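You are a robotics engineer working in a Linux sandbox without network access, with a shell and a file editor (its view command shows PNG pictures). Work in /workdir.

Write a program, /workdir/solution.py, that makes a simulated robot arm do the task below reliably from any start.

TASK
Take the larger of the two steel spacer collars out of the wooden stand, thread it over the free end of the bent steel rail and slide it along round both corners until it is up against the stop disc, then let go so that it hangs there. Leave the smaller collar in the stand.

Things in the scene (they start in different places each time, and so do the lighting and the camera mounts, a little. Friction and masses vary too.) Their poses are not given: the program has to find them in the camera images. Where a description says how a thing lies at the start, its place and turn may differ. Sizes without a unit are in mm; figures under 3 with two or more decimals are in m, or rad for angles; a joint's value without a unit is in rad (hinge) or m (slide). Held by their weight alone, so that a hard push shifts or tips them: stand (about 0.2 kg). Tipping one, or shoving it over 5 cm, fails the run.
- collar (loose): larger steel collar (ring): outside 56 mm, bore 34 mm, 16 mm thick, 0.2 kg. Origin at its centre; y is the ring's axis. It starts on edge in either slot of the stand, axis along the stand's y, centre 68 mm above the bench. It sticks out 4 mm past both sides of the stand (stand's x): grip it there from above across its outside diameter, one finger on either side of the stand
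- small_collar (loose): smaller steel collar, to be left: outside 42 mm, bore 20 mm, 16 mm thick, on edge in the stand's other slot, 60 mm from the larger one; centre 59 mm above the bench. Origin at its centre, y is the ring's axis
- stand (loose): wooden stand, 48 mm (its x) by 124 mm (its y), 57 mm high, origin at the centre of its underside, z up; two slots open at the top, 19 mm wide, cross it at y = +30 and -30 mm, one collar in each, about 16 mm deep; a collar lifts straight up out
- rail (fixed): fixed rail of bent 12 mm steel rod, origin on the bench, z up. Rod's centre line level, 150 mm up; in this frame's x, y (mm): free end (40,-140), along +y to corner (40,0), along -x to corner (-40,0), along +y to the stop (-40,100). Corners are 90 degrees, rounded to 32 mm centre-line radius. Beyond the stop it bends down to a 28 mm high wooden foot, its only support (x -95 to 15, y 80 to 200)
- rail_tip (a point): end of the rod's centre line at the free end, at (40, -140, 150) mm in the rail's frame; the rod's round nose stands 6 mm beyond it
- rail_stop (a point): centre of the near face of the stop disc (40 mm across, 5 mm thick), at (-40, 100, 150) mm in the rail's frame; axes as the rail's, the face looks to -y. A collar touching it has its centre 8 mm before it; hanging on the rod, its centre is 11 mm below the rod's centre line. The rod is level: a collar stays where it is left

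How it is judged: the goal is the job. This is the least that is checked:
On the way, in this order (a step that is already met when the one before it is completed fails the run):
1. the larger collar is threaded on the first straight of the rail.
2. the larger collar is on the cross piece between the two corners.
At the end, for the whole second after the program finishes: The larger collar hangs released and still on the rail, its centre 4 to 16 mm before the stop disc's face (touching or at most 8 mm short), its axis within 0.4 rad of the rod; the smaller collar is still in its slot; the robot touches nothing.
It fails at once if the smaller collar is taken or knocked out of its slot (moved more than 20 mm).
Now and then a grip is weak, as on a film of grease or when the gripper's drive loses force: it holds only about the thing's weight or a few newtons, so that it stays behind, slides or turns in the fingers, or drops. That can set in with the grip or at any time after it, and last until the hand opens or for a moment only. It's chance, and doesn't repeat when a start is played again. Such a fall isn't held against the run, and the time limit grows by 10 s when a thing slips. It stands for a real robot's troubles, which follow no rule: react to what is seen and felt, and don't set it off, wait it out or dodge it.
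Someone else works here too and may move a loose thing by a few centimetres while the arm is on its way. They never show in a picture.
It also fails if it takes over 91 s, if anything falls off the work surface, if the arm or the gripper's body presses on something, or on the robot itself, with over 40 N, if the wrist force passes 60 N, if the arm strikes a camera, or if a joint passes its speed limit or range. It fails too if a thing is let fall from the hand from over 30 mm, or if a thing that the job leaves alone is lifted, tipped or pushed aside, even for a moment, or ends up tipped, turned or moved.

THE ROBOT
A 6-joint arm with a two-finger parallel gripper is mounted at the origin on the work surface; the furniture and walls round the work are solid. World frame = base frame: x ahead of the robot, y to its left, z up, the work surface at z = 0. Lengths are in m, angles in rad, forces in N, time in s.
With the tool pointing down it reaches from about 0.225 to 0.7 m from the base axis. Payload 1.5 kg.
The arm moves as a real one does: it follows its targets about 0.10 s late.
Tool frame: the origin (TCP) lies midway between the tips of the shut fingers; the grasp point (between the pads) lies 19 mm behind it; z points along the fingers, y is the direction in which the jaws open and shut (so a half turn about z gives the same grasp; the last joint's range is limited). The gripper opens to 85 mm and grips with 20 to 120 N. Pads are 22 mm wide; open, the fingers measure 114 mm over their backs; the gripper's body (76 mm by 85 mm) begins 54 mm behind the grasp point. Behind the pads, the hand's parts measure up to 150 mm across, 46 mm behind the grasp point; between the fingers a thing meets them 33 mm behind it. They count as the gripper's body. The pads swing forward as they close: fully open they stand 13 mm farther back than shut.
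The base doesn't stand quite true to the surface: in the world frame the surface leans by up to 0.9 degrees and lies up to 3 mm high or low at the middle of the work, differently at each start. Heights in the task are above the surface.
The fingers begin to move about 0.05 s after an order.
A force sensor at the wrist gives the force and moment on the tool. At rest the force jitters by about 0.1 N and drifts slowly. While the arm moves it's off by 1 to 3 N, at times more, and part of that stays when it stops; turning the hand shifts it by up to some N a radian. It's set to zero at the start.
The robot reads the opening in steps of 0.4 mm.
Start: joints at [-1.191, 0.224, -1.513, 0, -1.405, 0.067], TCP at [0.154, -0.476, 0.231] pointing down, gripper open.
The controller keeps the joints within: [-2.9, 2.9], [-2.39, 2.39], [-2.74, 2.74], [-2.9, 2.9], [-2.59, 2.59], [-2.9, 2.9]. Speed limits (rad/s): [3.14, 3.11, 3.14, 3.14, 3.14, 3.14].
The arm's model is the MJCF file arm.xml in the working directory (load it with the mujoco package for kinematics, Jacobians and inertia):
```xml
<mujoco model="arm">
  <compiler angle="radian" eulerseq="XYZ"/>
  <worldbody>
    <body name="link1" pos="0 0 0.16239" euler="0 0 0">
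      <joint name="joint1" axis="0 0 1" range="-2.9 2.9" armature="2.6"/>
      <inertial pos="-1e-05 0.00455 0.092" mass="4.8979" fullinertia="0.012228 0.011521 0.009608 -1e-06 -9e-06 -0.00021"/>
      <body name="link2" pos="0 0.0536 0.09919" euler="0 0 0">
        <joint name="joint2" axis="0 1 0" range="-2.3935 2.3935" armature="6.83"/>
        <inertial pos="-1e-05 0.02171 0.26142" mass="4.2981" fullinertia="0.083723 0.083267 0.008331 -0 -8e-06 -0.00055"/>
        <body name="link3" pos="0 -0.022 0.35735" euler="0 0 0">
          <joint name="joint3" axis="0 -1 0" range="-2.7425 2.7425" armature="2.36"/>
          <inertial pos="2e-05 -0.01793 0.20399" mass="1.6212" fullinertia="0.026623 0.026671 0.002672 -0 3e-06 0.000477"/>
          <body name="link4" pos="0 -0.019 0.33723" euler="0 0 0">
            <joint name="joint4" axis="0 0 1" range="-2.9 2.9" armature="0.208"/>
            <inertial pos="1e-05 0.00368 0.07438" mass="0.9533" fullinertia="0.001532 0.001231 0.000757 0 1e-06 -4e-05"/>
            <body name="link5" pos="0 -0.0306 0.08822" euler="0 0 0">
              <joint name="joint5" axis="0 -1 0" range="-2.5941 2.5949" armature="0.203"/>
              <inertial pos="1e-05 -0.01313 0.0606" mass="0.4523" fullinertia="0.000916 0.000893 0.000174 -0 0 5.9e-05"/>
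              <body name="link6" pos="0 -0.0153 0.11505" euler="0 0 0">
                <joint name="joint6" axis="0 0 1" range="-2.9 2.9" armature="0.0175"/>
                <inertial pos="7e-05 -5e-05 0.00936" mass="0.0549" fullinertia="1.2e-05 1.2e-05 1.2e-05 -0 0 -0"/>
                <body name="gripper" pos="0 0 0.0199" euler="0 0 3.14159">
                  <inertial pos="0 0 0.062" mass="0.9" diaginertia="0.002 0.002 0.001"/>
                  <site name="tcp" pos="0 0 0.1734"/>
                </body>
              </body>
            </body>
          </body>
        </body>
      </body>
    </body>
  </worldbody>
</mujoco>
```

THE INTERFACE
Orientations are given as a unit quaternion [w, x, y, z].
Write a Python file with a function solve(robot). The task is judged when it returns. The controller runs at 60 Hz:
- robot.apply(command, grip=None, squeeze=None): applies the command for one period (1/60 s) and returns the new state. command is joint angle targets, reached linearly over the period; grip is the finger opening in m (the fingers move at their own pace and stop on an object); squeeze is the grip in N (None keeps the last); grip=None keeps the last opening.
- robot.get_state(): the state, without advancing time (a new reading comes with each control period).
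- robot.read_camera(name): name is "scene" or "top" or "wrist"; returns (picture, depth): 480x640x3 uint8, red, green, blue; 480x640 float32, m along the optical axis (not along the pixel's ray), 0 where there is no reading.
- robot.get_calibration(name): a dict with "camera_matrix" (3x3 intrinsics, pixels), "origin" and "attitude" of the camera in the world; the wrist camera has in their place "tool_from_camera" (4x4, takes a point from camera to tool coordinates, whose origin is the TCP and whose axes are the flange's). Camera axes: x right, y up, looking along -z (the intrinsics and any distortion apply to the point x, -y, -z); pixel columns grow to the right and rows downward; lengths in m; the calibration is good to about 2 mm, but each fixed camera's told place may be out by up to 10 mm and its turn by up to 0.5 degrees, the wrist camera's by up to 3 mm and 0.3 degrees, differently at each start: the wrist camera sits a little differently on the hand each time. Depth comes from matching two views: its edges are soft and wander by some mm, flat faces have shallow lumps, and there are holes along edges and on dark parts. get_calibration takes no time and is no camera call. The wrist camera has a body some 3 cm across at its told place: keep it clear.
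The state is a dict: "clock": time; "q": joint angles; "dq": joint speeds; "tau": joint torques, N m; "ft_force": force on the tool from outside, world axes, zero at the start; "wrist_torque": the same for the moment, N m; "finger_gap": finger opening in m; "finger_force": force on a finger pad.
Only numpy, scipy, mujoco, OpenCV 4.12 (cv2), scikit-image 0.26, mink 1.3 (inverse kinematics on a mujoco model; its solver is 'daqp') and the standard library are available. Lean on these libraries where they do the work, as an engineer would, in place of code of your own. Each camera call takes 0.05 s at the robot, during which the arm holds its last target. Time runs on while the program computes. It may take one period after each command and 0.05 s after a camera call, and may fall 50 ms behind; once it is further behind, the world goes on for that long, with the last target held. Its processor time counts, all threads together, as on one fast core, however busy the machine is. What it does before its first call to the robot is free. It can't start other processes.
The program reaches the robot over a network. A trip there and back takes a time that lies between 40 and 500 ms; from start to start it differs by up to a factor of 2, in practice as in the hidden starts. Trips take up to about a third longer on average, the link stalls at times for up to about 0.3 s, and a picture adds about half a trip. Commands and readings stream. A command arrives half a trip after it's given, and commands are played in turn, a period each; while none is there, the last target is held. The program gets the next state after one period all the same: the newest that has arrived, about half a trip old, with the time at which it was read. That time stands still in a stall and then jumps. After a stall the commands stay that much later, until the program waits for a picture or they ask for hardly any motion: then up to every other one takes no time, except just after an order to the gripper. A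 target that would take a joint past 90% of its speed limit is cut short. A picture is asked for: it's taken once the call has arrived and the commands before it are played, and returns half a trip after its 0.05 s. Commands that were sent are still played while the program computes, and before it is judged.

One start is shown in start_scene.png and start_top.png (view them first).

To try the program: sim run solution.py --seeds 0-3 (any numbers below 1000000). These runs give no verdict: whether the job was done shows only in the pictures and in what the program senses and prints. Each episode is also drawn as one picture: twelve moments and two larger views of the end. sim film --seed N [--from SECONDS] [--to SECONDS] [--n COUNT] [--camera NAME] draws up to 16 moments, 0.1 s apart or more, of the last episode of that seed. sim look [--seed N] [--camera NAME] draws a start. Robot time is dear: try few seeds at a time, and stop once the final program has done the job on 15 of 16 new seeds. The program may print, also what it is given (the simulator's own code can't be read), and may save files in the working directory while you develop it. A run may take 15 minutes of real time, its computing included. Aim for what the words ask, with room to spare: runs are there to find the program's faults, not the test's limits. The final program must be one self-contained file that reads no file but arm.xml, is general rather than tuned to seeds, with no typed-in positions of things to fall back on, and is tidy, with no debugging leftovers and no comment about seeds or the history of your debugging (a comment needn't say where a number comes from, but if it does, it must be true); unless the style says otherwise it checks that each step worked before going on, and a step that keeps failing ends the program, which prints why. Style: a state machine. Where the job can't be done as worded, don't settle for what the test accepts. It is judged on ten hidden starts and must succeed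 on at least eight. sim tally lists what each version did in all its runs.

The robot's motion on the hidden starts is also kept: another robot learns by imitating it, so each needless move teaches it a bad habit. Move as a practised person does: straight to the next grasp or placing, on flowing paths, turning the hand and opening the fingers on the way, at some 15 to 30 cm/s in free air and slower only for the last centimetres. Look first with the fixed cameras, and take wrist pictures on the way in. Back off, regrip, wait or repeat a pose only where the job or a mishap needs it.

View /workdir/start_scene.png

View /workdir/start_top.png

```bash
cd /workdir; ls -la; cat arm.xml | head -5; sim --help; sim run --help; sim film --help; sim look --help; nproc; python -V
```

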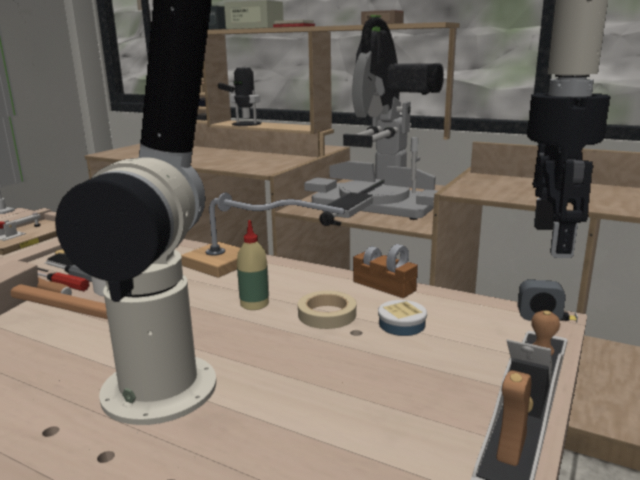

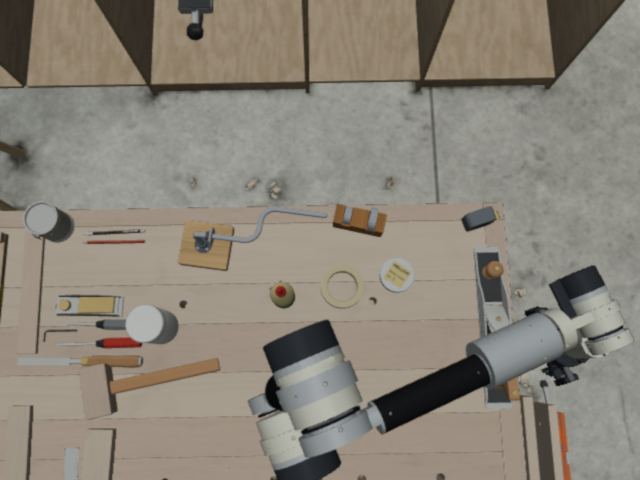

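```text
total 668
drwxr-xr-x  3 agent agent   4096 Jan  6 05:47 .
drwxr-xr-x 23 root  root    4096 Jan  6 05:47 ..
-rw-r--r--  1 agent agent   2072 Jan  1  1970 arm.xml
drwxr-xr-x  2 agent agent   4096 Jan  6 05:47 pics
-rw-r--r--  1 agent agent 357781 Jan  1  1970 start_scene.png
-rw-r--r--  1 agent agent 307021 Jan  1  1970 start_top.png
<mujoco model="arm">
  <compiler angle="radian" eulerseq="XYZ"/>
  <worldbody>
    <body name="link1" pos="0 0 0.16239" euler="0 0 0">
      <joint name="joint1" axis="0 0 1" range="-2.9 2.9" armature="2.6"/>
usage: sim [-h] {run,look,film,tally} ...

positional arguments:
  {run,look,film,tally}

options:
  -h, --help            show this help message and exit
usage: sim run [-h] [--seeds SEEDS] [--film] program

positional arguments:
  program

options:
  -h, --help     show this help message and exit
  --seeds SEEDS
  --film
usage: sim film [-h] [--seed SEED] [--from START] [--to STOP] [--n N]
                [--camera CAMERA]

options:
  -h, --help       show this help message and exit
  --seed SEED
  --from START
  --to STOP
  --n N
  --camera CAMERA
usage: sim look [-h] [--seed SEED] [--camera CAMERA]

options:
  -h, --help       show this help message and exit
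  --seed SEED
  --camera CAMERA
4
Python 3.13.15
```

```bash
cd /workdir; mkdir -p data; cat > cap.py <<'E'
import numpy as np, pickle, os, time
def solve(robot):
    d={}
    print(robot.get_state())
    for n in ("scene","top","wrist"):
        t=robot.get_state()['clock']
        d[n]=robot.read_camera(n); d[n+'_cal']=robot.get_calibration(n)
        print(n,robot.get_state()['clock']-t,d[n+'_cal'])
    d['s']=robot.get_state()
    k=len(os.listdir('data'))
    pickle.dump(d,open(f'data/c{k}_{os.getpid()}.pkl','wb'))
E
sim run cap.py --seeds 0-5; ls data pics
```

```text
seed 0: ran (2.66 s)
  peaks (forces smoothed over 0.04 s; joint_speed as a share of its limit): {'wrist_N': 0.02, 'joint_speed': 0.0}
  printed:
    {'clock': 0.0, 'q': array([-1.19139854e+00,  2.24354619e-01, -1.51387152e+00,  1.14907831e-04,
           -1.40460277e+00,  6.65936027e-02]), 'dq': array([ 5.59545315e-04, -4.61127856e-04, -1.39453757e-03, -7.19507737e-04,
           -9.44482498e-04, -7.22433060e-05]), 'tau': array([-4.18587812e-02, -2.49025365e+01,  1.27281156e+01, -6.27850235e-01,
            8.19291662e-03,  1.67095341e-02]), 'ft_force': array([0., 0., 0.]), 'wrist_torque': array([-8.08215246e-05, -1.13718467e-03,  6.87894835e-04]), 'finger_force': 0.0, 'finger_gap': 0.08523900000000001}
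    scene 0.3083 {'camera_matrix': array([[555.3288315 ,   0.        , 319.33783206],
           [  0.        , 555.3288315 , 236.73992257],
           [  0.        ,   0.        ,   1.        ]]), 'origin': array([-0.47403526, -0.55117647,  0.43931831]), 'attitude': array([ 0.68685311,  0.51487856, -0.28796745, -0.42450869])}
    top 0.4084 {'camera_matrix': array([[576.1656233 ,   0.        , 315.98579947],
           [  0.        , 576.1656233 , 236.78096651],
           [  0.        ,   0.        ,   1.        ]]), 'origin': array([ 0.16717887, -0.02861578,  1.40058587]), 'attitude': array([-0.70034683, -0.07719447,  0.07241277,  0.70591198])}
    wrist 0.5166000000000001 {'camera_matrix': array([[342.46400349,   0.        , 318.16746665],
           [  0.        , 342.46400349, 242.37690445],
           [  0.        ,   0.        ,   1.        ]]), 'tool_from_camera': array([[-1.15122742e-03,  9.58309123e-01,  2.85731166e-01,
             7.40199507e-02],
           [ 9.99998547e-01,  7.43962606e-04,  1.53388795e-03,
            -2.06797854e-02],
           [ 1.25736551e-03,  2.85732517e-01, -9.58308587e-01,
            -1.42229114e-01],
           [ 0.00000000e+00,  0.00000000e+00,  0.00000000e+00,
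             1.00000000e+00]])}
seed 1: ran (2.78 s)
  peaks (forces smoothed over 0.04 s; joint_speed as a share of its limit): {'wrist_N': 0.02, 'joint_speed': 0.0}
  printed:
    {'clock': 0.0, 'q': array([-1.19141062e+00,  2.24359258e-01, -1.51387471e+00,  1.06435920e-04,
           -1.40460067e+00,  6.66012972e-02]), 'dq': array([-0.0003197 ,  0.00027275, -0.00146364, -0.0003024 ,  0.0022129 ,
            0.0011502 ]), 'tau': array([  0.25168149, -25.06287298,  17.04106598,  -0.59224058,
             0.04731168,   0.03889286]), 'ft_force': array([0., 0., 0.]), 'wrist_torque': array([0.01318062, 0.00878657, 0.0049666 ]), 'finger_force': 0.0, 'finger_gap': 0.08523900000000001}
    scene 0.3333 {'camera_matrix': array([[555.3288315 ,   0.        , 319.33783206],
           [  0.        , 555.3288315 , 236.73992257],
           [  0.        ,   0.        ,   1.        ]]), 'origin': array([-0.45071974, -0.52757387,  0.45080049]), 'attitude': array([ 0.69737294,  0.50541842, -0.29307883, -0.41512407])}
    top 0.4167 {'camera_matrix': array([[576.1656233 ,   0.        , 315.98579947],
           [  0.        , 576.1656233 , 236.78096651],
           [  0.        ,   0.        ,   1.        ]]), 'origin': array([ 0.17892766, -0.0249608 ,  1.39318721]), 'attitude': array([-0.69776743, -0.06089817,  0.06322897,  0.71092484])}
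    wrist 0.5832999999999999 {'camera_matrix': array([[342.46400349,   0.        , 318.16746665],
           [  0.        , 342.46400349, 242.37690445],
           [  0.        ,   0.        ,   1.        ]]), 'tool_from_camera': array([[-1.15122742e-03,  9.58309123e-01,  2.85731166e-01,
             7.40199291e-02],
           [ 9.99998547e-01,  7.43962606e-04,  1.53388795e-03,
            -2.06807631e-02],
           [ 1.25736551e-03,  2.85732517e-01, -9.58308587e-01,
            -1.42226068e-01],
           [ 0.00000000e+00,  0.00000000e+00,  0.00000000e+00,
             1.00000000e+00]])}
seed 2: ran (2.34 s)
  peaks (forces smoothed over 0.04 s; joint_speed as a share of its limit): {'wrist_N': 0.04, 'joint_speed': 0.0}
  printed:
    {'clock': 0.0, 'q': array([-1.19138806e+00,  2.24356775e-01, -1.51387395e+00,  1.15930612e-04,
           -1.40460567e+00,  6.66038811e-02]), 'dq': array([-0.00069799, -0.00054529,  0.00121101,  0.00101948,  0.00059534,
           -0.00141445]), 'tau': array([-1.04849703e-01, -2.49712168e+01,  1.27297237e+01, -6.35495762e-01,
            1.36892986e-02, -3.00623525e-02]), 'ft_force': array([0., 0., 0.]), 'wrist_torque': array([-0.00020234,  0.00191486,  0.00144398]), 'finger_force': 0.0, 'finger_gap': 0.08523900000000001}
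    scene 0.2833 {'camera_matrix': array([[555.3288315 ,   0.        , 319.33783206],
           [  0.        , 555.3288315 , 236.73992257],
           [  0.        ,   0.        ,   1.        ]]), 'origin': array([-0.48126218, -0.54915792,  0.43699143]), 'attitude': array([ 0.69457199,  0.50870102, -0.29676085, -0.41319005])}
    top 0.32499999999999996 {'camera_matrix': array([[576.1656233 ,   0.        , 315.98579947],
           [  0.        , 576.1656233 , 236.78096651],
           [  0.        ,   0.        ,   1.        ]]), 'origin': array([ 0.14766811, -0.0503478 ,  1.42199768]), 'attitude': array([-0.69350977, -0.08053144,  0.06874853,  0.71262369])}
    wrist 0.30000000000000004 {'camera_matrix': array([[342.46400349,   0.        , 318.16746665],
           [  0.        , 342.46400349, 242.37690445],
           [  0.        ,   0.        ,   1.        ]]), 'tool_from_camera': array([[-1.15122742e-03,  9.58309123e-01,  2.85731166e-01,
             7.40233850e-02],
           [ 9.99998547e-01,  7.43962606e-04,  1.53388795e-03,
            -2.06863042e-02],
           [ 1.25736551e-03,  2.85732517e-01, -9.58308587e-01,
            -1.42220333e-01],
           [ 0.00000000e+00,  0.00000000e+00,  0.00000000e+00,
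             1.00000000e+00]])}
seed 3: ran (2.61 s)
  peaks (forces smoothed over 0.04 s; joint_speed as a share of its limit): {'wrist_N': 0.02, 'joint_speed': 0.0}
  printed:
    {'clock': 0.0, 'q': array([-1.19138390e+00,  2.24361896e-01, -1.51387400e+00,  1.19027373e-04,
           -1.40459499e+00,  6.65998640e-02]), 'dq': array([-4.56811327e-04,  6.45372988e-04,  1.19258453e-05,  4.99522109e-04,
           -3.80367450e-04, -4.58326420e-04]), 'tau': array([-2.73134920e-01, -1.83143710e+01,  1.26769283e+01, -6.05609967e-01,
            1.30054797e-02, -5.96852824e-03]), 'ft_force': array([0., 0., 0.]), 'wrist_torque': array([-0.01037637,  0.00162522,  0.00791017]), 'finger_force': 0.0, 'finger_gap': 0.08523900000000001}
    scene 0.3083 {'camera_matrix': array([[555.3288315 ,   0.        , 319.33783206],
           [  0.        , 555.3288315 , 236.73992257],
           [  0.        ,   0.        ,   1.        ]]), 'origin': array([-0.47579483, -0.53389061,  0.43189004]), 'attitude': array([ 0.70217934,  0.50977611, -0.30614713, -0.39159472])}
    top 0.4 {'camera_matrix': array([[576.1656233 ,   0.        , 315.98579947],
           [  0.        , 576.1656233 , 236.78096651],
           [  0.        ,   0.        ,   1.        ]]), 'origin': array([ 0.14514813, -0.04182602,  1.41100295]), 'attitude': array([-0.69869028, -0.07624688,  0.0718737 ,  0.70770932])}
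    wrist 0.475 {'camera_matrix': array([[342.46400349,   0.        , 318.16746665],
           [  0.        , 342.46400349, 242.37690445],
           [  0.        ,   0.        ,   1.        ]]), 'tool_from_camera': array([[-1.15122742e-03,  9.58309123e-01,  2.85731166e-01,
             7.40214882e-02],
           [ 9.99998547e-01,  7.43962606e-04,  1.53388795e-03,
            -2.06819371e-02],
           [ 1.25736551e-03,  2.85732517e-01, -9.58308587e-01,
            -1.42227462e-01],
           [ 0.00000000e+00,  0.00000000e+00,  0.00000000e+00,
             1.00000000e+00]])}
seed 4: ran (2.87 s)
  peaks (forces smoothed over 0.04 s; joint_speed as a share of its limit): {'wrist_N': 0.03, 'joint_speed': 0.0}
  printed:
    {'clock': 0.0, 'q': array([-1.19140792e+00,  2.24361068e-01, -1.51387273e+00,  1.11910592e-04,
           -1.40459911e+00,  6.65996877e-02]), 'dq': array([-5.41199058e-05,  2.68403264e-04, -4.68131376e-04, -1.15437729e-03,
           -1.14787379e-03,  7.24409926e-04]), 'tau': array([ 1.97222948e-01, -2.52144690e+01,  1.26872368e+01, -5.87744374e-01,
           -3.94383364e-02, -2.28388175e-02]), 'ft_force': array([0., 0., 0.]), 'wrist_torque': array([ 0.00184069, -0.0034427 ,  0.01611013]), 'finger_force': 0.0, 'finger_gap': 0.08523900000000001}
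    scene 0.3917 {'camera_matrix': array([[555.3288315 ,   0.        , 319.33783206],
           [  0.        , 555.3288315 , 236.73992257],
           [  0.        ,   0.        ,   1.        ]]), 'origin': array([-0.4595427 , -0.52049181,  0.47664723]), 'attitude': array([ 0.70499768,  0.49091894, -0.29387087, -0.41906656])}
    top 0.5416000000000001 {'camera_matrix': array([[576.1656233 ,   0.        , 315.98579947],
           [  0.        , 576.1656233 , 236.78096651],
           [  0.        ,   0.        ,   1.        ]]), 'origin': array([ 0.1765696 , -0.02381615,  1.39011679]), 'attitude': array([-0.67670977, -0.07182374,  0.07403434,  0.72898845])}
    wrist 0.48340000000000005 {'camera_matrix': array([[342.46400349,   0.        , 318.16746665],
           [  0.        , 342.46400349, 242.37690445],
           [  0.        ,   0.        ,   1.        ]]), 'tool_from_camera': array([[-1.15122742e-03,  9.58309123e-01,  2.85731166e-01,
             7.40184941e-02],
           [ 9.99998547e-01,  7.43962606e-04,  1.53388795e-03,
            -2.06792243e-02],
           [ 1.25736551e-03,  2.85732517e-01, -9.58308587e-01,
            -1.42226186e-01],
           [ 0.00000000e+00,  0.00000000e+00,  0.00000000e+00,
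             1.00000000e+00]])}
seed 5: ran (2.52 s)
  peaks (forces smoothed over 0.04 s; joint_speed as a share of its limit): {'wrist_N': 0.05, 'joint_speed': 0.0}
  printed:
    {'clock': 0.0, 'q': array([-1.19139149e+00,  2.24351847e-01, -1.51387641e+00,  1.10841740e-04,
           -1.40460254e+00,  6.65961291e-02]), 'dq': array([ 0.00042992,  0.00137293, -0.00098504, -0.00106396,  0.00128657,
            0.00024527]), 'tau': array([-9.00522432e-02, -2.49882003e+01,  1.26922437e+01, -5.96545530e-01,
           -2.81128566e-02,  1.94299493e-02]), 'ft_force': array([0., 0., 0.]), 'wrist_torque': array([-0.01550424, -0.00545301, -0.00132273]), 'finger_force': 0.0, 'finger_gap': 0.08523900000000001}
    scene 0.4417 {'camera_matrix': array([[555.3288315 ,   0.        , 319.33783206],
           [  0.        , 555.3288315 , 236.73992257],
           [  0.        ,   0.        ,   1.        ]]), 'origin': array([-0.46711055, -0.52257368,  0.43464887]), 'attitude': array([ 0.68398166,  0.51875799, -0.29898938, -0.41673084])}
    top 0.33330000000000004 {'camera_matrix': array([[576.1656233 ,   0.        , 315.98579947],
           [  0.        , 576.1656233 , 236.78096651],
           [  0.        ,   0.        ,   1.        ]]), 'origin': array([ 0.13938963, -0.04691024,  1.41661719]), 'attitude': array([-0.68813424, -0.08233102,  0.07379401,  0.71711039])}
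    wrist 0.33330000000000004 {'camera_matrix': array([[342.46400349,   0.        , 318.16746665],
           [  0.        , 342.46400349, 242.37690445],
           [  0.        ,   0.        ,   1.        ]]), 'tool_from_camera': array([[-1.15122742e-03,  9.58309123e-01,  2.85731166e-01,
             7.40236297e-02],
           [ 9.99998547e-01,  7.43962606e-04,  1.53388795e-03,
            -2.06858494e-02],
           [ 1.25736551e-03,  2.85732517e-01, -9.58308587e-01,
            -1.42222458e-01],
           [ 0.00000000e+00,  0.00000000e+00,  0.00000000e+00,
             1.00000000e+00]])}
6 run
data:
c0_900.pkl
c1_902.pkl
c2_901.pkl
c3_898.pkl
c4_936.pkl
c5_933.pkl

pics:
```

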